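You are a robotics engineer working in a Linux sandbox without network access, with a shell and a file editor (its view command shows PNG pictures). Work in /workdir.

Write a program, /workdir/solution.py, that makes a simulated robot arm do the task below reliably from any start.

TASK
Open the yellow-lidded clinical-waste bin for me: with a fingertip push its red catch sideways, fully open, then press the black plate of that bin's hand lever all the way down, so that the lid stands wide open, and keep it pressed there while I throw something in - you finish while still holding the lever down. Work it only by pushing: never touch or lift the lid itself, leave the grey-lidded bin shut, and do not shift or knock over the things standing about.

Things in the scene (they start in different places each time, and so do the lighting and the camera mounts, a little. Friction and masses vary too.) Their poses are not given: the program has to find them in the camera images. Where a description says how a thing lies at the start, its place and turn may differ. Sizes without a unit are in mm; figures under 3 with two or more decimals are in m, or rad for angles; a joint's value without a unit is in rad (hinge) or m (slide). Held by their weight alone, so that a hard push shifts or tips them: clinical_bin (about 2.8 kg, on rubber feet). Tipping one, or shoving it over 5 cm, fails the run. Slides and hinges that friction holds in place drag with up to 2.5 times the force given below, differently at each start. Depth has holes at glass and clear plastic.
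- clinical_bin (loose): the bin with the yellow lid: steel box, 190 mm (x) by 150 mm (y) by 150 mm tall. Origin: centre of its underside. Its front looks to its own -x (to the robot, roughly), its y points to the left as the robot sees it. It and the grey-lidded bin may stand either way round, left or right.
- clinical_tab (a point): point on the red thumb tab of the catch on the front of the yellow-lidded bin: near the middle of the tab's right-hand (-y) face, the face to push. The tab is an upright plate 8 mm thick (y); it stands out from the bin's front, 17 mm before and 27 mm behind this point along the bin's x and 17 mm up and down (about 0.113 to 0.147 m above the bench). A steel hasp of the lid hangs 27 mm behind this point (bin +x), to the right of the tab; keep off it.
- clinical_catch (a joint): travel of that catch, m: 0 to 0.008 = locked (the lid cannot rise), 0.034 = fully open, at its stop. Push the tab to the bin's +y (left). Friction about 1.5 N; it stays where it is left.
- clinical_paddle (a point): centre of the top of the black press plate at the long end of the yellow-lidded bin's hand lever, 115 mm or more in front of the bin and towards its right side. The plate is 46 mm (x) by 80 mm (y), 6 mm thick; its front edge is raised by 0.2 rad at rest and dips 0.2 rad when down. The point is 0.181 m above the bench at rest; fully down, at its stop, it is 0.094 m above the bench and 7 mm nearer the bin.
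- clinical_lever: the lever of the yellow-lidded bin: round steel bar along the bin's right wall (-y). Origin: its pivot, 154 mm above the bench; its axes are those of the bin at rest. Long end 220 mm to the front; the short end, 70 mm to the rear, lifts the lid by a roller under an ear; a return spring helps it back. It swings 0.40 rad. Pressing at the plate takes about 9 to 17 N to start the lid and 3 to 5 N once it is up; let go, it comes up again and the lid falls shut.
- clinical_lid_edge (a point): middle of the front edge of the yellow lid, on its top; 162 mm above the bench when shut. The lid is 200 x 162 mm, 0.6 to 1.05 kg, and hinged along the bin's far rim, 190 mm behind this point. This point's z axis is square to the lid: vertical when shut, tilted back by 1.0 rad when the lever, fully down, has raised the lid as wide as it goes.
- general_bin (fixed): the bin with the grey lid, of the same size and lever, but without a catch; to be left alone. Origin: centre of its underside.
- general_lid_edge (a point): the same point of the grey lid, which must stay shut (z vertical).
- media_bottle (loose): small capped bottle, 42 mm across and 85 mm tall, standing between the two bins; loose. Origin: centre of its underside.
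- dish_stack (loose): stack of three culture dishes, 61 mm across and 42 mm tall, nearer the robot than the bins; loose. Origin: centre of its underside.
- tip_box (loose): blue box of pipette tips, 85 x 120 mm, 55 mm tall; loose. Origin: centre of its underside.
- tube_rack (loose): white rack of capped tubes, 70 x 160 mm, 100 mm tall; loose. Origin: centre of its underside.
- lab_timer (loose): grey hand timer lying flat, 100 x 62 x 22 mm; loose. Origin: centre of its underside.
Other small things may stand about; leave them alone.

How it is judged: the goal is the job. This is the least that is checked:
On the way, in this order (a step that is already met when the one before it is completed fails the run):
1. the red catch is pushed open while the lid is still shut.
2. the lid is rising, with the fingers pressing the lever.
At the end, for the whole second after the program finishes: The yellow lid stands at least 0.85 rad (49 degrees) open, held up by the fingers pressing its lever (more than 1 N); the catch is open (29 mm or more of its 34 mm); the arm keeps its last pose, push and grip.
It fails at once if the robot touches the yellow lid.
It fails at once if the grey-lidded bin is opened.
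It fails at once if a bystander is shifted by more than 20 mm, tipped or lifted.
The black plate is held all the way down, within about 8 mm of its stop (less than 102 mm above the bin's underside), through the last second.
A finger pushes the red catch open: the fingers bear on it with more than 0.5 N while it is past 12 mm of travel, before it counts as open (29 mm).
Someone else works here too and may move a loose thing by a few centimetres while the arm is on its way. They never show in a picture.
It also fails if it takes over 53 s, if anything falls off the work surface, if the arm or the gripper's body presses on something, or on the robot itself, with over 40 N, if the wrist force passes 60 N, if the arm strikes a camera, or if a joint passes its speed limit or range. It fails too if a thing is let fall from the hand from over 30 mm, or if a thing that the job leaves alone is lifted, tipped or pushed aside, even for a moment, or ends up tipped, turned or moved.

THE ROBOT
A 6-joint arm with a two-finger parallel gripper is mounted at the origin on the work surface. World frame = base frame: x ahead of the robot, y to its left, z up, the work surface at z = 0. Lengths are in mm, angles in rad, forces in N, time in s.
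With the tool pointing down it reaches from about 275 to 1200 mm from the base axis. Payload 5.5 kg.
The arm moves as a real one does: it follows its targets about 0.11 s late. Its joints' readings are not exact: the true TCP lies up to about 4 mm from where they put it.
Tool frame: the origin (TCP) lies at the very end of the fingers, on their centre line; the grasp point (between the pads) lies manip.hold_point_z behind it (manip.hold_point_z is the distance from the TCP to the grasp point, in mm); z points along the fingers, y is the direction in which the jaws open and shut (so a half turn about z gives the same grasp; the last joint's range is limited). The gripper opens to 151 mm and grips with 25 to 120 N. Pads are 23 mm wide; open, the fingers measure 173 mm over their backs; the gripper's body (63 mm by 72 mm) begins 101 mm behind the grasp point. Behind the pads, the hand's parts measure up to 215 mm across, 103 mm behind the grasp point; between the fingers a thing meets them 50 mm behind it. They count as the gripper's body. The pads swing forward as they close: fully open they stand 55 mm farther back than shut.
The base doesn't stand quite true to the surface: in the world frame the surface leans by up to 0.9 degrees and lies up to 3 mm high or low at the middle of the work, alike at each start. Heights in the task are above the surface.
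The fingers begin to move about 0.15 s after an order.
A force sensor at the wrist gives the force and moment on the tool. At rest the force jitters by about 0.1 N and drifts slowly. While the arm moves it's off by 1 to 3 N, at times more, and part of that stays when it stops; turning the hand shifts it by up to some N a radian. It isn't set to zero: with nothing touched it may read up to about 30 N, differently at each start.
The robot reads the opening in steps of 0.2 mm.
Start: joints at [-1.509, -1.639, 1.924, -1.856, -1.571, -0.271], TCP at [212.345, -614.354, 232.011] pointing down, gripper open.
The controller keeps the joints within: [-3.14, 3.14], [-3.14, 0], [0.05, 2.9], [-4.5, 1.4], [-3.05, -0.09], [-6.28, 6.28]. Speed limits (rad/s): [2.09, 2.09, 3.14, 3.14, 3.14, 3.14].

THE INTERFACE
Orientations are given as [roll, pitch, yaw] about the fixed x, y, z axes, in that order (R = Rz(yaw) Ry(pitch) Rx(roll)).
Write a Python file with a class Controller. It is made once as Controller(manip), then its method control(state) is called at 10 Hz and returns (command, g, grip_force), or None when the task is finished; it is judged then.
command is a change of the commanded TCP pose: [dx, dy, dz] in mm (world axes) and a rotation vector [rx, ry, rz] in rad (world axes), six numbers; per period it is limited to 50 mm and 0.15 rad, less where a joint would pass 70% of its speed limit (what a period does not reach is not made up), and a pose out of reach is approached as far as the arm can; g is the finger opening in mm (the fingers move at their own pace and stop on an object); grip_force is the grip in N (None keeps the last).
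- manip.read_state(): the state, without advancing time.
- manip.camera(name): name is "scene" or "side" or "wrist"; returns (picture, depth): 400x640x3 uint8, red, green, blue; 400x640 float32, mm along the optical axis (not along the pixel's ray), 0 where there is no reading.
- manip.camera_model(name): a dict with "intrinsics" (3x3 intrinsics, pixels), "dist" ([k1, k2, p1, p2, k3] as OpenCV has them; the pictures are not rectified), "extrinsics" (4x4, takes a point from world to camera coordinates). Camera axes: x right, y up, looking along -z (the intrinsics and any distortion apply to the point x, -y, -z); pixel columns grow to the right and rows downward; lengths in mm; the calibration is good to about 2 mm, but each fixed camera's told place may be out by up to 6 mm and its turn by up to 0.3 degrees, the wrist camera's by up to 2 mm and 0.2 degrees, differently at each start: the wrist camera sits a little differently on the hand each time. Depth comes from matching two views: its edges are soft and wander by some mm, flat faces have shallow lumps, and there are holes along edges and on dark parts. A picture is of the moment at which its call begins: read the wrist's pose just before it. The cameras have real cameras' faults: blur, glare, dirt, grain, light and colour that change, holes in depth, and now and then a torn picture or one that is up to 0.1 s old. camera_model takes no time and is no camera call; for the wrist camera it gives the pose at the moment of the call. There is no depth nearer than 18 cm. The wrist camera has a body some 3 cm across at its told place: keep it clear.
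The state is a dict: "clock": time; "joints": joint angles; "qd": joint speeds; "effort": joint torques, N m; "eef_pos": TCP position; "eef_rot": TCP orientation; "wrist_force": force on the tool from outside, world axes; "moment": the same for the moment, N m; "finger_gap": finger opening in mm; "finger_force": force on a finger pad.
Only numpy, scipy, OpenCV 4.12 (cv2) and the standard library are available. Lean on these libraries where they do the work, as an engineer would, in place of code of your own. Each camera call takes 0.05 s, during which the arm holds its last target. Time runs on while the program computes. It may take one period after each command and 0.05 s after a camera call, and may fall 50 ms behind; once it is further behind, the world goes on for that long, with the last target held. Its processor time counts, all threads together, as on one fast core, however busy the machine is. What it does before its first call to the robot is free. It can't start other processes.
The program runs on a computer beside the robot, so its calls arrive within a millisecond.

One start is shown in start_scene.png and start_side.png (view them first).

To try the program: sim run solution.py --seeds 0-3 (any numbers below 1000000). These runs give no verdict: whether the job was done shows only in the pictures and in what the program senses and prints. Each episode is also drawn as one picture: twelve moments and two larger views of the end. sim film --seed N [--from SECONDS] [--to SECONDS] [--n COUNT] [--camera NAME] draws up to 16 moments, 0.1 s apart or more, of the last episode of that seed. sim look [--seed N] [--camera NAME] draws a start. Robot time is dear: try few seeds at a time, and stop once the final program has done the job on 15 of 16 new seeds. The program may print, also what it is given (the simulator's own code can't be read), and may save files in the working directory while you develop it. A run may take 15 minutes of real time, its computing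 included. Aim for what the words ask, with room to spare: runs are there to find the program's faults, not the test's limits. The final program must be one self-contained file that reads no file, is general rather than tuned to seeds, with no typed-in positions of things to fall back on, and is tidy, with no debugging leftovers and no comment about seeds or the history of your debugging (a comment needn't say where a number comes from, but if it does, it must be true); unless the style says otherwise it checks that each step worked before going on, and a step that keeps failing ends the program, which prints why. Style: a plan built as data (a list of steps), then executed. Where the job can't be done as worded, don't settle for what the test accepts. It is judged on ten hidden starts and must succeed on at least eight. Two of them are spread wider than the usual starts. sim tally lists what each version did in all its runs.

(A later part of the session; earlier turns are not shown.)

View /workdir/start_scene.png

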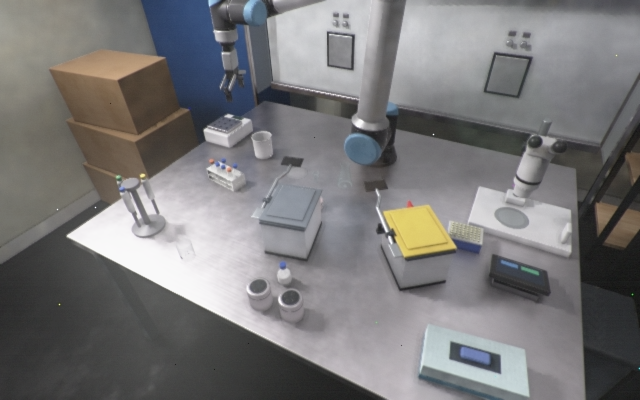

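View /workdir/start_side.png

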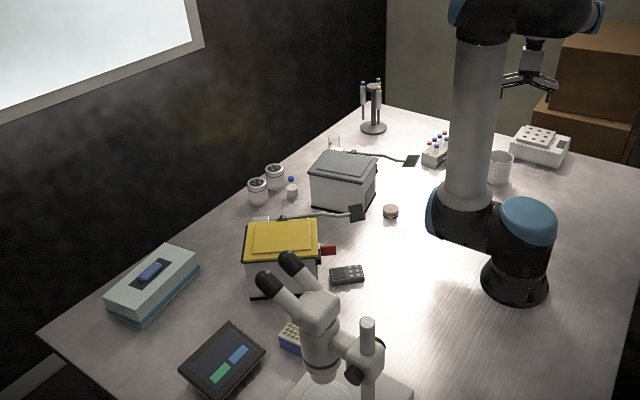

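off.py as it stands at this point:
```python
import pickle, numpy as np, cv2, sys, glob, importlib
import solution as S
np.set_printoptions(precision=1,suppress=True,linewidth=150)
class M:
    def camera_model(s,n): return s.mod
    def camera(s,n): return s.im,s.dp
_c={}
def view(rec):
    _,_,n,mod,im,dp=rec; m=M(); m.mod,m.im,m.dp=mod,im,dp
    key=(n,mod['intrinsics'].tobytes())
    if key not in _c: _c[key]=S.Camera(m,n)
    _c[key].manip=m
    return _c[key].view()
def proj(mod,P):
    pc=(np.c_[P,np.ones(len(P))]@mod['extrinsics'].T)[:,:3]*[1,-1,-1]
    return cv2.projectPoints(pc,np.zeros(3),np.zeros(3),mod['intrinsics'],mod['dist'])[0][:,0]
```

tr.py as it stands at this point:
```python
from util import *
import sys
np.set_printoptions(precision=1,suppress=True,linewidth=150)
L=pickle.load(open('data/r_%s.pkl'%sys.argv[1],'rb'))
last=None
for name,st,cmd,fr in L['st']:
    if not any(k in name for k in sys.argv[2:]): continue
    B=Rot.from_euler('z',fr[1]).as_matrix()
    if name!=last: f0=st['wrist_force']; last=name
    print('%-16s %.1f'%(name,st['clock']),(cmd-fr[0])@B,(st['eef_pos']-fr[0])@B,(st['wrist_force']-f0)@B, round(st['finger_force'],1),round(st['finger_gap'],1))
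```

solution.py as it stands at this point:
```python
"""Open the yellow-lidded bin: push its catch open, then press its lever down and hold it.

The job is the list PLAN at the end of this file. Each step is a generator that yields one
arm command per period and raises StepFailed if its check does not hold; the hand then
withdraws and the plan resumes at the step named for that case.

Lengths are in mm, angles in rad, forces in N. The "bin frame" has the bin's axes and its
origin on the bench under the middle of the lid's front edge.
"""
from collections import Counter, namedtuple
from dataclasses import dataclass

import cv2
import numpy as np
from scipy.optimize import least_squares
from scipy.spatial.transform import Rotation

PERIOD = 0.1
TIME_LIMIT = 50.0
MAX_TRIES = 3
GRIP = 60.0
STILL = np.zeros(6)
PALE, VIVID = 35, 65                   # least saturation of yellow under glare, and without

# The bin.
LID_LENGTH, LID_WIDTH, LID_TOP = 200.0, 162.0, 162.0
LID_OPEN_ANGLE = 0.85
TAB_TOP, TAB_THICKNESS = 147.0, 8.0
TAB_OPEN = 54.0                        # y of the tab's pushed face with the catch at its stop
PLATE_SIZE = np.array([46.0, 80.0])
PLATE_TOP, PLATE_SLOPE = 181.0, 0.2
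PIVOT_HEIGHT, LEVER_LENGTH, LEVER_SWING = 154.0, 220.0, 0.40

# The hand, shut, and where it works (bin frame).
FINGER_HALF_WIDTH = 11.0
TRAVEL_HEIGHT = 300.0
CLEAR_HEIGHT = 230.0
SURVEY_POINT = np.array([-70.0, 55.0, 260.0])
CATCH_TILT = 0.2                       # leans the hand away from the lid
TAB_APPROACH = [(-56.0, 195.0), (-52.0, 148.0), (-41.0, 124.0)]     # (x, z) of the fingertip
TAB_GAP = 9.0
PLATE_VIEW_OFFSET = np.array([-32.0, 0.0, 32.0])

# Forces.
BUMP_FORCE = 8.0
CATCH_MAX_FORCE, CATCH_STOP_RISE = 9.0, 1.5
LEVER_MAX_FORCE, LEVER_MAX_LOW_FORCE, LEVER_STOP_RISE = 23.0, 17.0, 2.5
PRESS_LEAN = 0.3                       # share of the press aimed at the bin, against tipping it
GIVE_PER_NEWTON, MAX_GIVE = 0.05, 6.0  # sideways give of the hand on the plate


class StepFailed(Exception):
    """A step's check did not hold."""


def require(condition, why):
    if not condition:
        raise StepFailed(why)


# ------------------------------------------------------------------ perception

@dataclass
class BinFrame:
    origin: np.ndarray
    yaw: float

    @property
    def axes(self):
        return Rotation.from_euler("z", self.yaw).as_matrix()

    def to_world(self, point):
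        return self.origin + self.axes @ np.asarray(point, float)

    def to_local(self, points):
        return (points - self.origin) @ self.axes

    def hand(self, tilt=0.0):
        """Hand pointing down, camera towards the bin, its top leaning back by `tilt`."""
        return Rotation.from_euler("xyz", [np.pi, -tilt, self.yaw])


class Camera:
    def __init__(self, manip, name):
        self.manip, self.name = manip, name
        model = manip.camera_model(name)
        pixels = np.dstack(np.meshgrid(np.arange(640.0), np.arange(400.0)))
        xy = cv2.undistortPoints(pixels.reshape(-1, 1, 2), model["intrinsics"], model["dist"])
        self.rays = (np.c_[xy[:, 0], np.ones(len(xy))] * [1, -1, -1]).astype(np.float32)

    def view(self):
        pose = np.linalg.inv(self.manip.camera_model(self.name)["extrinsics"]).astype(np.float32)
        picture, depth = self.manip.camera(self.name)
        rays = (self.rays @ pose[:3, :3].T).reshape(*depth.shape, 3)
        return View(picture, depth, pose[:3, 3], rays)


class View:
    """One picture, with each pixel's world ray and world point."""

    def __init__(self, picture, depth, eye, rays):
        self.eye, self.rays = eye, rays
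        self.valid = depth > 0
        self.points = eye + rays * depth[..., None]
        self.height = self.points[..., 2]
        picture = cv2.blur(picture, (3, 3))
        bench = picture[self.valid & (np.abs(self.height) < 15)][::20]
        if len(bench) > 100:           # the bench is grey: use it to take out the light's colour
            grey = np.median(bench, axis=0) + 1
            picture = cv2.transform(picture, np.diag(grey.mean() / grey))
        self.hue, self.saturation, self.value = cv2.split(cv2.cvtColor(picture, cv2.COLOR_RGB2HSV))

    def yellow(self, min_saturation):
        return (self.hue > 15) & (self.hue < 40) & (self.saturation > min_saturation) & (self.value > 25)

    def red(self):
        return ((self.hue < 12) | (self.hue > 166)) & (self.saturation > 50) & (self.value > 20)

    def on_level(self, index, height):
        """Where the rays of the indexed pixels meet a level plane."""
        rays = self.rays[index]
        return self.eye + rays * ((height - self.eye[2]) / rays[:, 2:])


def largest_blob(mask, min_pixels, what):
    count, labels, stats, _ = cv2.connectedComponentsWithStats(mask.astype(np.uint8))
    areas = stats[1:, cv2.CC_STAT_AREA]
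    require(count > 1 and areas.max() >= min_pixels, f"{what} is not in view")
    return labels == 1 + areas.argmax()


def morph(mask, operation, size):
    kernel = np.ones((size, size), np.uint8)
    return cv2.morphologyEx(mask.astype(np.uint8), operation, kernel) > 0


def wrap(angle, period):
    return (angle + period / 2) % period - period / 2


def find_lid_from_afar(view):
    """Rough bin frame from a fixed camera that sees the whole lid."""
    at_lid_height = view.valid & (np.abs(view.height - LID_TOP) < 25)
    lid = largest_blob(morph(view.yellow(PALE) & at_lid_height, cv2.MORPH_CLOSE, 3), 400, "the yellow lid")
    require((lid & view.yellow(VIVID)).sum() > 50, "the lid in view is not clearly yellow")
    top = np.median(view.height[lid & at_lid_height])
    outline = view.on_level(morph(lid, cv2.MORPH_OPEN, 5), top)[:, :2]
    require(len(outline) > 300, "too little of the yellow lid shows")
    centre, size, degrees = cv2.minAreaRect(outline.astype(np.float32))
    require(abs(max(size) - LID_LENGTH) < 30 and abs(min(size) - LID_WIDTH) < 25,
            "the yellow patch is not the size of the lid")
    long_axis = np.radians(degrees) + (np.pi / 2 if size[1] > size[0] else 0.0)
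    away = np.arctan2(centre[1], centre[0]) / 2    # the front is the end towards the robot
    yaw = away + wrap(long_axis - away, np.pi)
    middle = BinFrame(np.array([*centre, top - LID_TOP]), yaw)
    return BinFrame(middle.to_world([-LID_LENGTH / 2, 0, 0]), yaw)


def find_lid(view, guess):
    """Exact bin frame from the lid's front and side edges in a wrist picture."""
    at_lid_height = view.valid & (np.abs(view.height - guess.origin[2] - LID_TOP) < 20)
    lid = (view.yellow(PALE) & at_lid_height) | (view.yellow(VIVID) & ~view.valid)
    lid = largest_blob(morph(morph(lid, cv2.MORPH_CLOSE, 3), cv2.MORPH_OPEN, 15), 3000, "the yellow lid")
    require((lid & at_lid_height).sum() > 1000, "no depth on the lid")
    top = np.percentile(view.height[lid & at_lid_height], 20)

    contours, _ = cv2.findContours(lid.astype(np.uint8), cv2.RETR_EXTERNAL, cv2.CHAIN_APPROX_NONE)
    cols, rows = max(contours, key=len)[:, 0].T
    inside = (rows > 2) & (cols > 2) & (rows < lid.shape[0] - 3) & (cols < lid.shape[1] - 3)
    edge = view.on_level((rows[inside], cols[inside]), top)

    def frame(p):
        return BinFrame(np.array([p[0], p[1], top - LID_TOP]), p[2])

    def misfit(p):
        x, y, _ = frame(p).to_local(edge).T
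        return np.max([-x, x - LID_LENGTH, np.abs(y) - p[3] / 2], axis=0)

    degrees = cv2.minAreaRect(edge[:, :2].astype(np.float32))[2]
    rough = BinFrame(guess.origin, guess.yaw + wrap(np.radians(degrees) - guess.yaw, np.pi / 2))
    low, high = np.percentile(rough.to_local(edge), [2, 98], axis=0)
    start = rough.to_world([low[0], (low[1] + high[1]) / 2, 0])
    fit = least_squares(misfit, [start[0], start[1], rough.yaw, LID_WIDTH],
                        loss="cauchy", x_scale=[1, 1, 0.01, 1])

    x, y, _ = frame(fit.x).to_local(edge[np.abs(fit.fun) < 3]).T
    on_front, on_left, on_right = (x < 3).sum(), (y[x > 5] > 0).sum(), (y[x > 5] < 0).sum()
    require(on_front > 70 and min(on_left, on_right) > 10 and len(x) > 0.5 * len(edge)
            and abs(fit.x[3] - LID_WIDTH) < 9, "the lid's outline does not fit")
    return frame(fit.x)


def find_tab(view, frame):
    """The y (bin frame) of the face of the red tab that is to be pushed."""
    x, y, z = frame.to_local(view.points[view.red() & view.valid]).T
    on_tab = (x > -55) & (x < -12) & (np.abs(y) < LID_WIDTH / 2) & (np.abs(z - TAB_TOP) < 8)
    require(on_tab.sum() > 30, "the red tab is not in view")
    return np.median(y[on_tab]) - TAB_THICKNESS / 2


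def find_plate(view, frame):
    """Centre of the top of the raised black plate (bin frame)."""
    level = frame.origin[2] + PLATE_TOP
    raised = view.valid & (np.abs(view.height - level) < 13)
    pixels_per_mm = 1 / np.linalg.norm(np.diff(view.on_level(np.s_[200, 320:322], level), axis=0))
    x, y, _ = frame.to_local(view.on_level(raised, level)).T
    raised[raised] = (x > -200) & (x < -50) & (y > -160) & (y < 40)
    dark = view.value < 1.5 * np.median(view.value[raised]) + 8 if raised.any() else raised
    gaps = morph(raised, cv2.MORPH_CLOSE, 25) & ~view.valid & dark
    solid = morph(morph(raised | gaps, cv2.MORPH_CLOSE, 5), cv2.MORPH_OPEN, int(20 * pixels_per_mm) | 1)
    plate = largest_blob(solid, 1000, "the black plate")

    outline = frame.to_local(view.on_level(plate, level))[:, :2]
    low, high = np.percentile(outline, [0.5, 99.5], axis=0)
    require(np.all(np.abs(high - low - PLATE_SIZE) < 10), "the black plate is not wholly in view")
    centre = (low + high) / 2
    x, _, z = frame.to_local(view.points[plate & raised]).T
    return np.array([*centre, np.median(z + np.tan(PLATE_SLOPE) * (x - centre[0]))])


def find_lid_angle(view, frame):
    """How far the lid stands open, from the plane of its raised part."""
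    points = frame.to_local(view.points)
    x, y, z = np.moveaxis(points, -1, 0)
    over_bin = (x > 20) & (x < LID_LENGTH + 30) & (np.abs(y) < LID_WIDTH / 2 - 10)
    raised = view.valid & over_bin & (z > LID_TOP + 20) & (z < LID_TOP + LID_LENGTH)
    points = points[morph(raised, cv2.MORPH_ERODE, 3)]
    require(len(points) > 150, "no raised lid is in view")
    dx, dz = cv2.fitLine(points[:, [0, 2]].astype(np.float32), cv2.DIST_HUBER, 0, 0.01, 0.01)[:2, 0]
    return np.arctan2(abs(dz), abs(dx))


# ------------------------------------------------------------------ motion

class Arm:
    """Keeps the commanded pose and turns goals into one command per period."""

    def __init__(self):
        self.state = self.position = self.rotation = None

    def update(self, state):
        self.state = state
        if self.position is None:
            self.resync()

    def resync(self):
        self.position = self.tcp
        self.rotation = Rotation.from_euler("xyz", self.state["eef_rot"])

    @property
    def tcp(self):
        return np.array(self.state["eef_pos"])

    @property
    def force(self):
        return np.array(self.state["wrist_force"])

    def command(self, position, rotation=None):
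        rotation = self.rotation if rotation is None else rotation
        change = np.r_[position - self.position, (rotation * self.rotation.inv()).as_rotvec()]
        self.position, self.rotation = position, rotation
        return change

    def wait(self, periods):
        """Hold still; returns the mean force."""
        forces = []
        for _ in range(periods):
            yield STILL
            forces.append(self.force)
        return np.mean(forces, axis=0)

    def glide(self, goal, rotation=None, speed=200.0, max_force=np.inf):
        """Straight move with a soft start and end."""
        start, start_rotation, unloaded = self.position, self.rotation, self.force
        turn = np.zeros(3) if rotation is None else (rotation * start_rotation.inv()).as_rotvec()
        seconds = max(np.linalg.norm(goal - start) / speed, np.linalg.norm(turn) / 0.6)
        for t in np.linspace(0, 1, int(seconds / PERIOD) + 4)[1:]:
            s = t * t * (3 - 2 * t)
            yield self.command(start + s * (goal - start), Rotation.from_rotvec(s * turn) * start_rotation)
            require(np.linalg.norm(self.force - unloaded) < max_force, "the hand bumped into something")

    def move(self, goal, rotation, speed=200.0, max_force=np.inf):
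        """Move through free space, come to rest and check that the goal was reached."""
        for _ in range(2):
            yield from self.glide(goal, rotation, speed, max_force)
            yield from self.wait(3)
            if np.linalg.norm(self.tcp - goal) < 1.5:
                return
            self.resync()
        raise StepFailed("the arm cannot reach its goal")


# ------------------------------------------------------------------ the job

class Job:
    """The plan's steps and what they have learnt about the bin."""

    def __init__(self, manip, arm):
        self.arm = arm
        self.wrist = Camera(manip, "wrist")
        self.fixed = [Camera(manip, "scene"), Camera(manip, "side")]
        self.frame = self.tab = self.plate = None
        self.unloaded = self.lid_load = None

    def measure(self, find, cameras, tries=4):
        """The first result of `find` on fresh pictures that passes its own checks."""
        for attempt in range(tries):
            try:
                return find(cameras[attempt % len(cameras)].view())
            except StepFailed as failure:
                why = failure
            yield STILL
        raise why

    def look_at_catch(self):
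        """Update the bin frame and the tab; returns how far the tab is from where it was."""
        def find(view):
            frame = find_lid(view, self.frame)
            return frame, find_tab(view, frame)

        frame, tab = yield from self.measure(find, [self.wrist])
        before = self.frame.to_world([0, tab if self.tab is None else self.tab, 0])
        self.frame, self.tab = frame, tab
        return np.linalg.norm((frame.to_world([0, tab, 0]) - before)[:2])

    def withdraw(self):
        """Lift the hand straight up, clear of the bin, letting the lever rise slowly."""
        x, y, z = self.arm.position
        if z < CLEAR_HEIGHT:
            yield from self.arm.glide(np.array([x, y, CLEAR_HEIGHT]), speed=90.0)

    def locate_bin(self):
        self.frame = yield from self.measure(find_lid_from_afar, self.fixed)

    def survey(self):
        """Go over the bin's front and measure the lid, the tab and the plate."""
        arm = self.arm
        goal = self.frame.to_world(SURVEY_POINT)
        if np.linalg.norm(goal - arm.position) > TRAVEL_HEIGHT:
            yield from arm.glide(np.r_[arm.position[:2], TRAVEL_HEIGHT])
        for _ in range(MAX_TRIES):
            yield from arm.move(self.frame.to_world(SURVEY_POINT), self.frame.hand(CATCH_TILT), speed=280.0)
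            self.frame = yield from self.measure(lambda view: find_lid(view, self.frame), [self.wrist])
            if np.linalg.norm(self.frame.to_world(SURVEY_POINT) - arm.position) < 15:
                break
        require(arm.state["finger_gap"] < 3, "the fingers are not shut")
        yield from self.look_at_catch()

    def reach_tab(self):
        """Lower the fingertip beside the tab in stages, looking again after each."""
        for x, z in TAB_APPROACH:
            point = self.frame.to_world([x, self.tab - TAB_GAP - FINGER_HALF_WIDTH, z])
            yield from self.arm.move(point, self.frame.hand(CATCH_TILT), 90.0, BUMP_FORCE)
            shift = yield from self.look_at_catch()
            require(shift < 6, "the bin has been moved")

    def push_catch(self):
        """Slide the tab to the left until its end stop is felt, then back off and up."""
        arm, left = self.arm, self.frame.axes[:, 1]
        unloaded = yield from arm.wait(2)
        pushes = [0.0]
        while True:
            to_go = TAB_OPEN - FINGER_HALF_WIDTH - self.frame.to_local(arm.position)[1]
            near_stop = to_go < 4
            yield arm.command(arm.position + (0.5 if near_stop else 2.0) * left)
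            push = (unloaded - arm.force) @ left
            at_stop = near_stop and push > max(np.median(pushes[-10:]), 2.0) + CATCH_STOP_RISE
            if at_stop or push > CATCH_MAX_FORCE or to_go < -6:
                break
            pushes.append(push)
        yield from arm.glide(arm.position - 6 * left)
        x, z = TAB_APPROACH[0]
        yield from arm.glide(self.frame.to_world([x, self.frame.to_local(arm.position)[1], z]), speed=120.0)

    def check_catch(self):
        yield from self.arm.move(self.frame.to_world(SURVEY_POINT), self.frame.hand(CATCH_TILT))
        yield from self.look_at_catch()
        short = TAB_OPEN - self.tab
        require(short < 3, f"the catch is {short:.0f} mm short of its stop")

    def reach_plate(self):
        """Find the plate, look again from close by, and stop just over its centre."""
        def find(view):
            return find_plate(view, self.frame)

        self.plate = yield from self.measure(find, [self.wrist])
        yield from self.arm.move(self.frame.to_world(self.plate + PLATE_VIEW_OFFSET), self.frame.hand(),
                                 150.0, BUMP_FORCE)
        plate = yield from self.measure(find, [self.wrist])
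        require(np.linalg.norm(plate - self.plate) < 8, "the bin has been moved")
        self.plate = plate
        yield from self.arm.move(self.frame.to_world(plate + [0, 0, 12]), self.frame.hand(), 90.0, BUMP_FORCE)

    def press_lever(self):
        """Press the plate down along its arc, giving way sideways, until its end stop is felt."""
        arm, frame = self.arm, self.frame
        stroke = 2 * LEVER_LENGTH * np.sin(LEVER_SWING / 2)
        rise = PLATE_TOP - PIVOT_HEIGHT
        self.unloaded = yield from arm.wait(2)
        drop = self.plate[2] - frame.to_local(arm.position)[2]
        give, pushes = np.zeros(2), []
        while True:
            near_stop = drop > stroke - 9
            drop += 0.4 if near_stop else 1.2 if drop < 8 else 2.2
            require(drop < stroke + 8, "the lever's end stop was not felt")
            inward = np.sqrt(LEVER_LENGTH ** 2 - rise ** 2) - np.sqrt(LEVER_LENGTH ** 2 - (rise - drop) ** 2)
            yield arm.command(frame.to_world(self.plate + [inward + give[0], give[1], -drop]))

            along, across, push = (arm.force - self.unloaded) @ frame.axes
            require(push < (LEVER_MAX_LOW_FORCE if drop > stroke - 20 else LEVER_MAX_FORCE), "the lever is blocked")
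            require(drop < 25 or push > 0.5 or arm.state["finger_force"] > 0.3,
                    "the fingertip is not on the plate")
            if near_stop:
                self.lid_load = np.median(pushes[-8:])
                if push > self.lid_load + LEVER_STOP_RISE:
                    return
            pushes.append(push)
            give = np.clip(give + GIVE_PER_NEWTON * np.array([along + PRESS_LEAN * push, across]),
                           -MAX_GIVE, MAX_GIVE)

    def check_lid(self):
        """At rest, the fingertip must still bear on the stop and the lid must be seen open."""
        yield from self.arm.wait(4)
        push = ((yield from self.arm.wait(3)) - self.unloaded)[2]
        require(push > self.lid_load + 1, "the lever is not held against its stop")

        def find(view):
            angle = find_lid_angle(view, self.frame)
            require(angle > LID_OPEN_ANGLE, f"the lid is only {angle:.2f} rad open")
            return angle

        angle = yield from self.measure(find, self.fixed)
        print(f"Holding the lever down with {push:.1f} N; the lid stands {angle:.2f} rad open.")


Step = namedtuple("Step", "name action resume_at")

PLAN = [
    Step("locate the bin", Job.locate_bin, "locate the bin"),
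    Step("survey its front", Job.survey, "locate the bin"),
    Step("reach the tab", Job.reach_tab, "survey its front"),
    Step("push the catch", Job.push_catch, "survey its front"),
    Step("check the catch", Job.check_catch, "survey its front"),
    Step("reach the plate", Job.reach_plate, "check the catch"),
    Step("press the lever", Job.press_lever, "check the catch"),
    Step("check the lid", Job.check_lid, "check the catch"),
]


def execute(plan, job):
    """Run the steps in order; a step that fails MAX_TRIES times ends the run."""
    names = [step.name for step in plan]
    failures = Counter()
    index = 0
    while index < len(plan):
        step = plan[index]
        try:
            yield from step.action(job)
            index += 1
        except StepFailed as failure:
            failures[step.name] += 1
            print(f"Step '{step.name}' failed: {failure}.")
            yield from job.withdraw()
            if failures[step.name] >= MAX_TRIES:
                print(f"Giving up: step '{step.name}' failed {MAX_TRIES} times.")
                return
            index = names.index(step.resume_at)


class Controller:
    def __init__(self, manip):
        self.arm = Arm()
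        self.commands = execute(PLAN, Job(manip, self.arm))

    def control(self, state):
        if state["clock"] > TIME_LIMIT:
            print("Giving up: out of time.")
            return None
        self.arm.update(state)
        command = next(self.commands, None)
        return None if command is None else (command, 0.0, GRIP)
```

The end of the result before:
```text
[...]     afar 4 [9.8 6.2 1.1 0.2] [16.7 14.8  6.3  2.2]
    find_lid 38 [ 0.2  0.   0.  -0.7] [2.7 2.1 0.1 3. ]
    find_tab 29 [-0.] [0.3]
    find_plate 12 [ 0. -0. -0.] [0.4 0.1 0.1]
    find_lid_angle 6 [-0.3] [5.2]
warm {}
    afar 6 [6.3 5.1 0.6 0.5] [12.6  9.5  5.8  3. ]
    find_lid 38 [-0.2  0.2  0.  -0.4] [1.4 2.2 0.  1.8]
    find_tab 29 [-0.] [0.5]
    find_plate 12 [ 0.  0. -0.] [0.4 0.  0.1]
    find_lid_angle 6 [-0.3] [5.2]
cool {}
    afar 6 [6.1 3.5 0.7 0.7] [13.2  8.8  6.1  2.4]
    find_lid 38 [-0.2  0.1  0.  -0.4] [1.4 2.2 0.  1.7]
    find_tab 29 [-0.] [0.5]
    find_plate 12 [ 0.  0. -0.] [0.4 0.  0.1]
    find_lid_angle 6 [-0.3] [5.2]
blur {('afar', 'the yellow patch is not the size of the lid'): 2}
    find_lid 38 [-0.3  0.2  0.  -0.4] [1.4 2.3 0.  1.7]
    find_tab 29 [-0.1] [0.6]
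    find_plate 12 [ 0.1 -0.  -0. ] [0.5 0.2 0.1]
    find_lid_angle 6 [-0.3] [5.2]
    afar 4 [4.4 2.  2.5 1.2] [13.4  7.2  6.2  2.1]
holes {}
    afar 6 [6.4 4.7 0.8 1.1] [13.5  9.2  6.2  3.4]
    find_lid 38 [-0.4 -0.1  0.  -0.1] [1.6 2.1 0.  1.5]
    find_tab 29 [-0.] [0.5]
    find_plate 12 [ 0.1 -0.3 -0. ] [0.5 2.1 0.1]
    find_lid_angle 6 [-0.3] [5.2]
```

```bash
cd /workdir; cat > ed.py <<'E'
s=open('solution.py').read()
def rep(a,b):
    global s
    assert s.count(a)==1,a
    s=s.replace(a,b)
rep('''    outline = view.on_level(morph(lid, cv2.MORPH_OPEN, 5), top)[:, :2]
''','''    level = morph(lid & (np.abs(view.height - top) < 10), cv2.MORPH_CLOSE, 3)
    outline = view.points[morph(level, cv2.MORPH_OPEN, 5) & at_lid_height][:, :2]
''')
rep('''    require(abs(max(size) - LID_LENGTH) < 30 and abs(min(size) - LID_WIDTH) < 25,
''','''    require(abs(max(size) - LID_LENGTH) < 30 and abs(min(size) - LID_WIDTH) < 30 and np.ptp(size) > 15,
''')
open('solution.py','w').write(s)
E
python3 ed.py; cat > d.py <<'E'
from off import *
o=cv2.minAreaRect
def p(x):
    r=o(x); print('  ',np.round(sorted(r[1])),end=''); return r
cv2.minAreaRect=p
for f in sorted(glob.glob('data/r_*'))+sorted(glob.glob('data/p1_*')):
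    L=pickle.load(open(f,'rb'))
    if 'p1' in f: recs=[(0,0,c,m,im,dp) for c,st,m,im,dp in L[2] if c!='wrist']
    else: recs=[r for r in L['img'][:2] if r[2]!='wrist']
    for rec in recs:
      for b in (0,2):
        a=list(rec)
        if b: a[4]=cv2.GaussianBlur(a[4],(0,0),b)
        try: g=S.find_lid_from_afar(view(a)); print(f,rec[2],g.origin,round(g.yaw,2))
        except S.StepFailed as e: print(f,rec[2],e)
E
python3 d.py
```

```text
   [180. 209.]data/r_486_-304.pkl scene [ 478.2 -317.9   -4.7] -0.26
   [184. 209.]data/r_486_-304.pkl scene [ 478.  -318.4   -4.9] -0.27
   [169. 214.]data/r_545_-102.pkl scene [ 538.  -111.7    5.1] 0.14
   [172. 214.]data/r_545_-102.pkl scene [ 539.7 -114.3    4.8] 0.16
   [175. 209.]data/r_553_100.pkl scene [545.6  93.1   6.6] -0.41
   [178. 209.]data/r_553_100.pkl scene [545.1  92.    6.3] -0.41
   [177. 208.]data/r_555_-201.pkl scene [ 548.  -212.2    1.2] -0.26
   [185. 208.]data/r_555_-201.pkl scene [ 547.  -216.     0.8] -0.26
   [168. 208.]data/r_578_191.pkl scene [581.8 186.4   6.9] -0.3
   [168. 208.]data/r_578_191.pkl scene [581.8 186.4   6.9] -0.3
   [174. 206.]data/r_578_191.pkl side [587.8 184.9  -4.4] -0.3
   [176. 206.]data/r_578_191.pkl side [587.5 184.   -4.5] -0.3
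   [174. 205.]data/r_627_125.pkl scene [618.2 121.2  -3.4] -0.7
   [180. 205.]data/r_627_125.pkl scene [616.4 119.1  -3.5] -0.7
   [176. 209.]data/p1_571_-335.pkl scene [ 477.9 -319.7   -4.7] -0.23
   [181. 212.]data/p1_571_-335.pkl scene [ 476.3 -321.5   -4.9] -0.23
   [175. 198.]data/p1_571_-335.pkl side [ 466.9 -314.9   -2.3] -0.26
   [176. 199.]data/p1_571_-335.pkl side [ 466.6 -316.9   -2.5] -0.25
   [176. 189.]data/p1_571_-335.pkl side the yellow patch is not the size of the lid
   [184. 188.]data/p1_571_-335.pkl side the yellow patch is not the size of the lid
   [180. 210.]data/p1_571_-335.pkl scene [ 477.7 -317.    -5.3] -0.27
   [187. 211.]data/p1_571_-335.pkl scene [ 477.3 -320.6   -5.4] -0.27
   [173. 203.]data/p1_692_55.pkl scene [617.2 119.3  -3.4] -0.69
   [178. 204.]data/p1_692_55.pkl scene [615.8 117.8  -3.5] -0.7
   [164. 193.]data/p1_692_55.pkl side [629.6 120.6  -4.5] -0.7
   [167. 193.]data/p1_692_55.pkl side [628.6 119.5  -4.6] -0.7
   [148. 210.]data/p1_692_55.pkl side [642.3 127.4  -4. ] -0.72
   [148. 210.]data/p1_692_55.pkl side [642.3 127.4  -4.2] -0.72
   [175. 206.]data/p1_692_55.pkl scene [617.5 120.5  -4. ] -0.7
   [177. 207.]data/p1_692_55.pkl scene [615.9 116.2  -4.1] -0.67
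```

```bash
cd /workdir; cat > ed.py <<'E'
s=open('solution.py').read()
def between(a,b,new):
    global s
    i=s.index(a); j=s.index(b,i); s=s[:i]+new+s[j:]
between("    level = morph(lid &","def find_lid(view",'''    points = view.points[morph(lid, cv2.MORPH_OPEN, 5) & at_lid_height & (np.abs(view.height - top) < 10)]
    require(len(points) > 300, "too little of the yellow lid shows")

    centre, _, degrees = cv2.minAreaRect(points[:, :2])
    box = BinFrame(np.array([*centre, top - LID_TOP]), np.radians(degrees))
    low, high = np.percentile(box.to_local(points)[:, :2], [2, 98], axis=0)
    size = (high - low) / 0.96
    require(abs(max(size) - LID_LENGTH) < 20 and abs(min(size) - LID_WIDTH) < 18,
            "the yellow patch is not the size of the lid")
    long_axis = box.yaw + (np.pi / 2 if size[1] > size[0] else 0.0)
    away = np.arctan2(centre[1], centre[0]) / 2    # the front is the end towards the robot
    middle = BinFrame(box.to_world([*(low + high) / 2, 0]), away + wrap(long_axis - away, np.pi))
    return BinFrame(middle.to_world([-LID_LENGTH / 2, 0, 0]), middle.yaw)


''')
open('solution.py','w').write(s)
s=open('d.py').read()
s=s.replace("o=cv2.minAreaRect","o=np.percentile").replace("def p(x):","def p(*a,**k):").replace("r=o(x); print('  ',np.round(sorted(r[1])),end='')","r=o(*a,**k); print('  ',np.round(sorted((r[1]-r[0])/.96)),end='')").replace("cv2.minAreaRect=p","np.percentile=p")
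open('d.py','w').write(s)
E
python3 ed.py; python3 d.py
```

```text
Traceback (most recent call last):
  File "/workdir/d.py", line 14, in <module>
    try: g=S.find_lid_from_afar(view(a)); print(f,rec[2],g.origin,round(g.yaw,2))
           ~~~~~~~~~~~~~~~~~~~~^^^^^^^^^
  File "/workdir/solution.py", line 150, in find_lid_from_afar
    centre, _, degrees = cv2.minAreaRect(points[:, :2])
                         ~~~~~~~~~~~~~~~^^^^^^^^^^^^^^^
cv2.error: OpenCV(4.12.0) /io/opencv/modules/imgproc/src/convhull.cpp:143: error: (-215:Assertion failed) total >= 0 && (depth == CV_32F || depth == CV_32S) in function 'convexHull'
```

```bash
cd /workdir; sed -i 's/cv2.minAreaRect(points\[:, :2\])/cv2.minAreaRect(points[:, :2].astype(np.float32))/' solution.py; python3 d.py
```

```text
   [170. 198.]data/r_486_-304.pkl scene [ 483.9 -315.7   -4.7] -0.26
   [172. 198.]data/r_486_-304.pkl scene [ 483.7 -315.4   -4.9] -0.27
   [159. 196.]data/r_545_-102.pkl scene [ 545.1 -105.7    5.1] 0.14
   [163. 198.]data/r_545_-102.pkl scene [ 546.1 -109.9    4.8] 0.16
   [169. 198.]data/r_553_100.pkl scene [550.1  94.5   6.6] -0.4
   [173. 198.]data/r_553_100.pkl scene [549.5  92.7   6.3] -0.4
   [168. 196.]data/r_555_-201.pkl scene [ 553.5 -209.6    1.2] -0.26
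   [173. 197.]data/r_555_-201.pkl scene [ 553.  -212.     0.8] -0.26
   [158. 196.]data/r_578_191.pkl scene [588.3 188.9   6.9] -0.3
   [159. 196.]data/r_578_191.pkl scene [588.3 188.5   6.9] -0.3
   [163. 186.]data/r_578_191.pkl side [581.4 191.3  -4.4] -0.3
   [165. 186.]data/r_578_191.pkl side [581.2 190.5  -4.5] -0.3
   [165. 194.]data/r_627_125.pkl scene [623.5 120.5  -3.4] -0.7
   [171. 193.]data/r_627_125.pkl scene [621.7 118.3  -3.5] -0.7
   [167. 197.]data/p1_571_-335.pkl scene [ 482.7 -314.1   -4.7] -0.25
   [169. 197.]data/p1_571_-335.pkl scene [ 482.5 -315.    -4.9] -0.25
   [162. 183.]data/p1_571_-335.pkl side [ 463.6 -310.9   -2.3] -0.26
   [164. 184.]data/p1_571_-335.pkl side [ 462.9 -313.5   -2.5] -0.25
   [168. 175.]data/p1_571_-335.pkl side the yellow patch is not the size of the lid
   [169. 175.]data/p1_571_-335.pkl side the yellow patch is not the size of the lid
   [169. 199.]data/p1_571_-335.pkl scene [ 483.6 -313.4   -5.3] -0.27
   [170. 198.]data/p1_571_-335.pkl scene [ 483.9 -314.    -5.4] -0.27
   [163. 193.]data/p1_692_55.pkl scene [622.7 120.   -3.4] -0.69
   [168. 193.]data/p1_692_55.pkl scene [621.6 118.9  -3.5] -0.7
   [157. 180.]data/p1_692_55.pkl side [628.4 123.1  -4.5] -0.7
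   [161. 183.]data/p1_692_55.pkl side [626.1 117.8  -4.6] -0.66
   [144. 183.]data/p1_692_55.pkl side the yellow patch is not the size of the lid
   [144. 184.]data/p1_692_55.pkl side [635.2 133.6  -4.2] -0.72
   [167. 195.]data/p1_692_55.pkl scene [622.8 119.3  -4. ] -0.7
   [171. 194.]data/p1_692_55.pkl scene [621.9 118.5  -4.1] -0.7
```

```bash
cd /workdir; sed -i 's/require(abs(max(size) - LID_LENGTH) < 20 and abs(min(size) - LID_WIDTH) < 18,/require(abs(max(size) - LID_LENGTH) < 25 and abs(min(size) - LID_WIDTH) < 22 and np.ptp(size) > 12,/' solution.py; cat solution.py devtail.py > dev.py; sim run dev.py --seeds 6-11 | grep -v 'find_lid (\|drawn'
```

```text
seed 6: ran (25.67 s, 0.07 s of it while the program computed)
  peaks (forces smoothed over 0.04 s; joint_speed as a share of its limit): {'wrist_N': 12.12, 'joint_speed': 0.43}
  printed:
      0.1 find_lid_from_afar (array([594.1,  73.1,   1.1]), -0.081)
      4.2 find_tab 20.23
      5.8 find_tab 20.48
      7.0 find_tab 20.69
      7.8 find_tab 20.53
      13.3 find_tab 54.76
      13.3 find_plate [-118.8  -68.8  184. ]
      15.0 find_plate [-118.6  -67.7  183.9]
      24.3 find_lid_angle 0.99
    Holding the lever down with 10.3 N; the lid stands 0.99 rad open.
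    tag 594_73
seed 7: ran (25.17 s, 0.07 s of it while the program computed)
  peaks (forces smoothed over 0.04 s; joint_speed as a share of its limit): {'wrist_N': 13.83, 'joint_speed': 0.35}
  printed:
      0.1 find_lid_from_afar (array([585.5, -77.5,   1.8]), -0.072)
      3.7 find_tab 23.77
      5.3 find_tab 22.61
      6.5 find_tab 22.54
      7.3 find_tab 22.68
      12.4 find_tab 52.96
      12.4 find_plate [-116.9  -69.2  184. ]
      14.1 find_plate [-117.4  -70.   183.3]
      23.8 find_lid_angle 1.0
    Holding the lever down with 11.4 N; the lid stands 1.00 rad open.
    tag 585_-77
seed 8: ran (25.67 s, 0.07 s of it while the program computed)
  peaks (forces smoothed over 0.04 s; joint_speed as a share of its limit): {'wrist_N': 13.31, 'joint_speed': 0.49}
  printed:
      0.1 find_lid_from_afar (array([592.7, 142.7,   1.7]), -0.208)
      4.4 find_tab 24.03
      6.0 find_tab 22.64
      7.2 find_tab 22.79
      8.0 find_tab 22.68
      13.2 find_tab 53.22
      13.2 find_plate [-117.9  -70.1  184.1]
      14.9 find_plate [-117.6  -69.8  183.4]
      24.3 find_lid_angle 1.0
    Holding the lever down with 9.6 N; the lid stands 1.00 rad open.
    tag 592_142
seed 9: ran (30.32 s, 0.07 s of it while the program computed)
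  peaks (forces smoothed over 0.04 s; joint_speed as a share of its limit): {'wrist_N': 15.08, 'joint_speed': 0.28}; upsets: ['clinical_bin was moved 22 mm at 6.4 s']
  printed:
      0.1 find_lid_from_afar (array([ 524.3, -281.7,   -0.4]), -0.391)
      3.0 find_tab 24.09
      4.6 find_tab 22.16
      5.8 find_tab 22.64
      6.6 find_tab 27.71
    Step 'reach the tab' failed: the bin has been moved.
      8.9 find_tab 28.99
      10.4 find_tab 27.57
      11.5 find_tab 27.51
      12.4 find_tab 27.1
      17.7 find_tab 53.82
      17.7 find_plate [-118.5  -68.2  183.7]
      19.4 find_plate [-119.3  -67.6  183.7]
      29.0 find_lid_angle 1.02
    Holding the lever down with 9.4 N; the lid stands 1.02 rad open.
    tag 524_-281
seed 10: ran (24.95 s, 0.05 s of it while the program computed)
  peaks (forces smoothed over 0.04 s; joint_speed as a share of its limit): {'wrist_N': 17.22, 'joint_speed': 0.49}
  printed:
      0.1 find_lid_from_afar (array([608. , 198.8,   5.8]), -0.061)
      4.6 find_tab 28.09
      6.2 find_tab 26.58
      7.3 find_tab 26.99
      8.2 find_tab 26.61
      12.9 find_tab 52.88
      12.9 find_plate [-117.6  -70.4  183.7]
      14.7 find_plate [-117.6  -70.6  183.7]
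      23.6 find_lid_angle 1.0
    Holding the lever down with 10.9 N; the lid stands 1.00 rad open.
    tag 607_198
seed 11: ran (26.15 s, 0.05 s of it while the program computed)
  peaks (forces smoothed over 0.04 s; joint_speed as a share of its limit): {'wrist_N': 14.09, 'joint_speed': 0.5}
  printed:
      0.1 find_lid_from_afar (array([605. , 182.5,   1.7]), -0.44)
      4.6 find_tab 25.35
      6.2 find_tab 23.86
      7.3 find_tab 24.01
      8.2 find_tab 23.86
      13.7 find_tab 53.32
      13.7 find_plate [-118.2  -69.3  184.1]
      15.3 find_plate [-118.3  -68.7  183.4]
      24.8 find_lid_angle 1.0
    Holding the lever down with 11.1 N; the lid stands 1.00 rad open.
    tag 604_182
6 run
```

```bash
cd /workdir; python3 tr.py 524_-281 'reach the tab' | sed -n 14,50p; python3 - <<'E'
from off import *
for t in ['524_-281','555_-201','627_125']:
    L=pickle.load(open('data/r_%s.pkl'%t,'rb'))
    fr=[(L['img'][i][1],S.BinFrame(*r)) for i,n,r in L['ev'] if n=='find_lid']
    print(t,[(round(c,1),fr[1][1].to_local(f.origin)[:2],round(float(f.yaw),2)) for c,f in fr])
E
sim film --seed 9 --from 5.6 --to 7.1 --n 16 --camera wrist
```

```text
reach the tab    4.4 [-56.    4.1 195. ] [-56.1   4.4 195.3] [-0.2  0.4 -0. ] 0.0 0.0
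reach the tab    4.5 [-56.    4.1 195. ] [-56.    4.1 195. ] [-0.2  0.1 -0. ] 0.0 0.0
reach the tab    4.6 [-55.6   3.3 193.3] [-55.7   3.3 195.4] [0.1 0.2 0.1] 0.0 0.0
reach the tab    4.8 [-55.2   3.2 187.9] [-55.7   3.3 195. ] [ 0.2 -0.4  0.5] 0.0 0.0
reach the tab    4.9 [-54.6   3.  180.4] [-55.4   3.2 193. ] [0.3 0.3 0.9] 0.0 0.0
reach the tab    5.0 [-53.9   2.8 171.7] [-55.   3. 188.] [ 0.3 -0.4  0.7] 0.0 0.0
reach the tab    5.1 [-53.2   2.5 163. ] [-54.4   2.8 180.8] [0.2 0.2 0.3] 0.0 0.0
reach the tab    5.2 [-52.6   2.3 155.4] [-53.8   2.6 172.4] [ 0.1 -0.2  0.6] 0.0 0.0
reach the tab    5.3 [-52.2   2.2 150. ] [-53.2   2.5 163.9] [ 0.4 -0.6 -0.3] 0.0 0.0
reach the tab    5.4 [-52.    2.2 148. ] [-52.7   2.3 156.3] [ 0.7  0.1 -0.2] 0.0 0.0
reach the tab    5.5 [-52.    2.2 148. ] [-52.4   2.2 151. ] [ 0.2 -0.3 -0.6] 0.0 0.0
reach the tab    5.6 [-52.    2.2 148. ] [-52.2   2.2 148.5] [ 0.3 -0.2 -0.2] 0.0 -0.0
reach the tab    5.7 [-52.    2.2 148. ] [-52.    2.1 148. ] [0.1 0.  0.3] 0.0 0.0
reach the tab    5.8 [-50.9   3.  145.6] [-52.1   3.  148.2] [0.2 0.1 0.5] 0.0 0.0
reach the tab    5.9 [-48.2   2.9 139.6] [-51.8   2.9 147.8] [-0.2 -0.1  0.5] 0.0 0.0
reach the tab    6.0 [-44.9   2.8 132.5] [-50.6   2.9 145.3] [0.2 0.5 0.9] 0.0 0.0
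reach the tab    6.1 [-42.2   2.7 126.5] [-48.1   2.8 139.9] [-0.  -0.2  0.1] 0.0 0.0
reach the tab    6.2 [-41.    2.6 124. ] [-45.2   2.7 133.3] [ 0.3  0.4 -0.5] 0.0 0.0
reach the tab    6.3 [-41.    2.6 124. ] [-42.7   2.7 127.6] [ 0.3  0.1 -0.3] 0.0 0.0
reach the tab    6.4 [-41.    2.6 124. ] [-41.5   2.6 124.7] [-1.3 -4.9  1.5] 1.8 -0.0
reach the tab    6.5 [-41.    2.6 124. ] [-41.1   2.4 124.1] [-1.  -1.7  1. ] 1.0 -0.0
reach the tab    6.6 [-27.5  19.6 125.3] [-27.5  19.3 123.8] [-1.2 -1.9  0.9] 1.0 -0.0
reach the tab    6.8 [-27.5  19.6 129.5] [-27.6  19.3 124. ] [ 0.8 -2.7 -2.4] 1.4 -0.0
reach the tab    6.9 [-27.5  19.6 136. ] [-27.7  19.4 125.5] [ 0.3 -3.1 -2.9] 1.5 -0.0
reach the tab    7.0 [-27.5  19.6 144.4] [-27.7  19.4 129.4] [ 0.2 -2.9 -2.8] 1.4 -0.0
reach the tab    7.1 [-27.5  19.6 154.1] [-27.7  19.4 135.7] [ 0.3 -2.  -2.7] 1.3 -0.0
reach the tab    7.2 [-27.5  19.6 164.7] [-27.6  19.4 143.9] [ 0.4 -1.7 -1.6] 0.7 -0.0
reach the tab    7.3 [-27.5  19.6 175.8] [-27.5  19.5 153.5] [ 0.2 -0.2 -0.9] 0.0 -0.0
reach the tab    7.4 [-27.5  19.6 186.9] [-27.4  19.5 164. ] [ 0.6 -1.4 -0.6] 0.0 0.0
reach the tab    7.5 [-27.5  19.6 197.5] [-27.4  19.5 174.9] [-0.1 -0.3 -0.1] 0.0 0.0
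reach the tab    7.6 [-27.5  19.6 207.2] [-27.4  19.4 185.9] [-0.4  0.  -0. ] 0.0 -0.0
reach the tab    7.7 [-27.5  19.6 215.6] [-27.4  19.5 196.6] [-0.1 -0.4  0.3] 0.0 0.0
reach the tab    7.8 [-27.5  19.6 222.1] [-27.4  19.4 206.3] [-0.1  0.3  0.2] 0.0 0.0
reach the tab    7.9 [-27.5  19.6 226.4] [-27.4  19.4 214.7] [ 0.   0.  -0.7] 0.0 0.0
reach the tab    8.0 [-27.5  19.6 227.9] [-27.3  19.4 221.3] [ 0.4 -0.2  0.3] 0.0 0.0
reach the tab    8.9 [-68.9  53.8 258.1] [-69.1  54.8 259.7] [ 0.3 -0.1 -0.3] 0.0 0.0
reach the tab    9.1 [-68.1  50.9 254. ] [-69.1  54.6 259.5] [ 0.1 -0.1  0.2] 0.0 0.0
524_-281 [(3.0, array([-0.3, -0.3]), -0.36), (3.0, array([0., 0.]), -0.36), (4.6, array([-0.3, -0.2]), -0.38), (5.8, array([-0.2, -0.5]), -0.37), (6.6, array([-13.7, -17.2]), -0.37), (8.9, array([-14.2, -17. ]), -0.36), (8.9, array([-14.5, -17.1]), -0.37), (10.4, array([-14.3, -17. ]), -0.37), (11.5, array([-14.2, -17.4]), -0.37), (12.4, array([-13.9, -17.1]), -0.37), (17.7, array([-14.2, -16.7]), -0.36)]
555_-201 [(3.3, array([ 0.4, -0.2]), -0.27), (3.3, array([0., 0.]), -0.27), (5.0, array([-17.4,  16.7]), -0.27), (6.6, array([-18.3,  17.5]), -0.27), (6.6, array([-18. ,  17.4]), -0.27), (8.2, array([-18. ,  16.6]), -0.27), (9.2, array([-17.8,  17.1]), -0.28), (15.5, array([-18. ,  17.8]), -0.26)]
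627_125 [(4.5, array([-0.6,  0.1]), -0.69), (4.5, array([0., 0.]), -0.69), (6.1, array([ 0.2, -0.4]), -0.7), (7.2, array([ 0.3, -0.1]), -0.7), (14.0, array([18.1,  3.2]), -0.7)]
picture: /workdir/pics/part_1_9.png
```

```bash
cd /workdir; python3 - <<'E'
s=open('solution.py').read()
def rep(a,b):
    global s
    assert s.count(a)==1,a
    s=s.replace(a,b)
rep("TAB_APPROACH = [(-56.0, 195.0), (-52.0, 148.0), (-41.0, 124.0)]     # (x, z) of the fingertip",
"# Fingertip (x, z): above the lid, just above the tab, beside the tab's outer end (far from the hasp).\nTAB_APPROACH = [(-58.0, 195.0), (-54.0, 153.0), (-46.0, 124.0)]")
rep("require(short < 3,","require(short < 4,")
open('solution.py','w').write(s)
E
cat > sm.py <<'E'
from off import *
import os
for f in sorted(glob.glob('data/r_*'),key=os.path.getmtime)[-int(sys.argv[1]):]:
    L=pickle.load(open(f,'rb'))
    P=[(st,c,S.BinFrame(*fr)) for n,st,c,fr in L['st'] if n=='push the catch']
    pad=np.array([2*p[0]['finger_force'] for p in P])
    a=[(L['img'][i][0],S.BinFrame(*r)) for i,n,r in L['ev'] if n=='find_lid']
    b=[x for n,x in a if n=='reach the tab'][-1:] or [a[-2][1]]; e=a[-1][1]
    Q=[(st,c,S.BinFrame(*fr)) for n,st,c,fr in L['st'] if n in('press the lever','check the lid')]
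    pl=[r for i,n,r in L['ev'] if n=='find_plate'][-1]
    pp=np.array([2*p[0]['finger_force'] for p in Q])
    print(f[7:-4].ljust(9),'catch slide %.1f peak %.1f'%(np.median(pad[pad>0.5]),pad.max()),'shift',b[0].to_local(e.origin)[:2],'| lever peak %.1f run %.1f end %.1f'%(pp.max(),np.median(pp[-22:-12]),pp[-1]),'tip-plate',Q[-1][2].to_local(Q[-1][0]['eef_pos'])-pl)
E
python3 sm.py 10
cat solution.py devtail.py > dev2.py; cat >> dev2.py <<'E'
_once=[1]
def _f(job, a=PLAN[-1].action):
    yield from a(job)
    if _once: _once.pop(); raise StepFailed('forced')
PLAN[-1]=PLAN[-1]._replace(action=_f)
E
sim run dev2.py --seeds 12 | grep -v 'find_lid (' ; python3 sm.py 1
```

```text
545_-102  catch slide 2.8 peak 5.3 shift [-0.6  0.4] | lever peak 14.2 run 5.2 end 11.8 tip-plate [  6.    0.5 -85.9]
578_191   catch slide 3.0 peak 7.7 shift [0.2 0.4] | lever peak 15.8 run 5.5 end 12.2 tip-plate [  5.8  -0.2 -86.8]
627_125   catch slide 3.3 peak 3.4 shift [17.8  3.4] | lever peak 13.5 run 5.0 end 10.7 tip-plate [  5.8  -0.6 -88.3]
555_-201  catch slide 3.7 peak 5.3 shift [-0.2  0.6] | lever peak 12.6 run 4.9 end 11.3 tip-plate [  5.4   0.2 -89.1]
585_-77   catch slide 1.7 peak 4.7 shift [-0.4  0.5] | lever peak 12.2 run 4.7 end 12.2 tip-plate [  5.4   0.4 -89.9]
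594_73    catch slide 3.2 peak 6.8 shift [-0.4 -0.3] | lever peak 10.7 run 4.5 end 10.7 tip-plate [  5.6   0.3 -88.4]
592_142   catch slide 2.5 peak 6.2 shift [-0.4  0.2] | lever peak 11.6 run 4.7 end 10.2 tip-plate [  5.4  -0.  -88.8]
524_-281  catch slide 3.0 peak 4.8 shift [-0.3  0.4] | lever peak 13.0 run 4.9 end 10.0 tip-plate [  5.4  -0.2 -89.1]
607_198   catch slide 3.3 peak 5.9 shift [-0.9  0.4] | lever peak 15.2 run 5.4 end 11.7 tip-plate [  5.8   0.2 -86.7]
604_182   catch slide 3.5 peak 5.9 shift [-0.4  0.1] | lever peak 12.4 run 4.8 end 11.9 tip-plate [  5.5  -0.2 -88.7]
seed 12: ran (38.86 s, 0.06 s of it while the program computed)
  peaks (forces smoothed over 0.04 s; joint_speed as a share of its limit): {'wrist_N': 11.75, 'joint_speed': 0.29}
  printed:
      0.1 find_lid_from_afar (array([ 565.9, -109.7,   -2.6]), 0.185)
      3.6 find_tab 26.66
      5.1 find_tab 25.64
      6.2 find_tab 25.76
      7.1 find_tab 25.57
      12.1 find_tab 54.07
      12.1 find_plate [-118.7  -69.   183.2]
      13.8 find_plate [-118.3  -68.6  183.3]
      23.3 find_lid_angle 0.99
    Holding the lever down with 9.6 N; the lid stands 0.99 rad open.
    Step 'check the lid' failed: forced.
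      26.3 find_tab 53.45
      26.3 find_plate [-118.7  -69.7  183.3]
      28.0 find_plate [-118.6  -68.4  183.4]
      37.5 find_lid_angle 0.98
    Holding the lever down with 9.0 N; the lid stands 0.98 rad open.
    tag 565_-109
seed 12 drawn, picture: /workdir/pics/film_16_12.png
1 run
565_-109  catch slide 3.3 peak 5.5 shift [-0.8  0.4] | lever peak 10.3 run 4.5 end 9.7 tip-plate [  5.5   0.6 -89.1]
```

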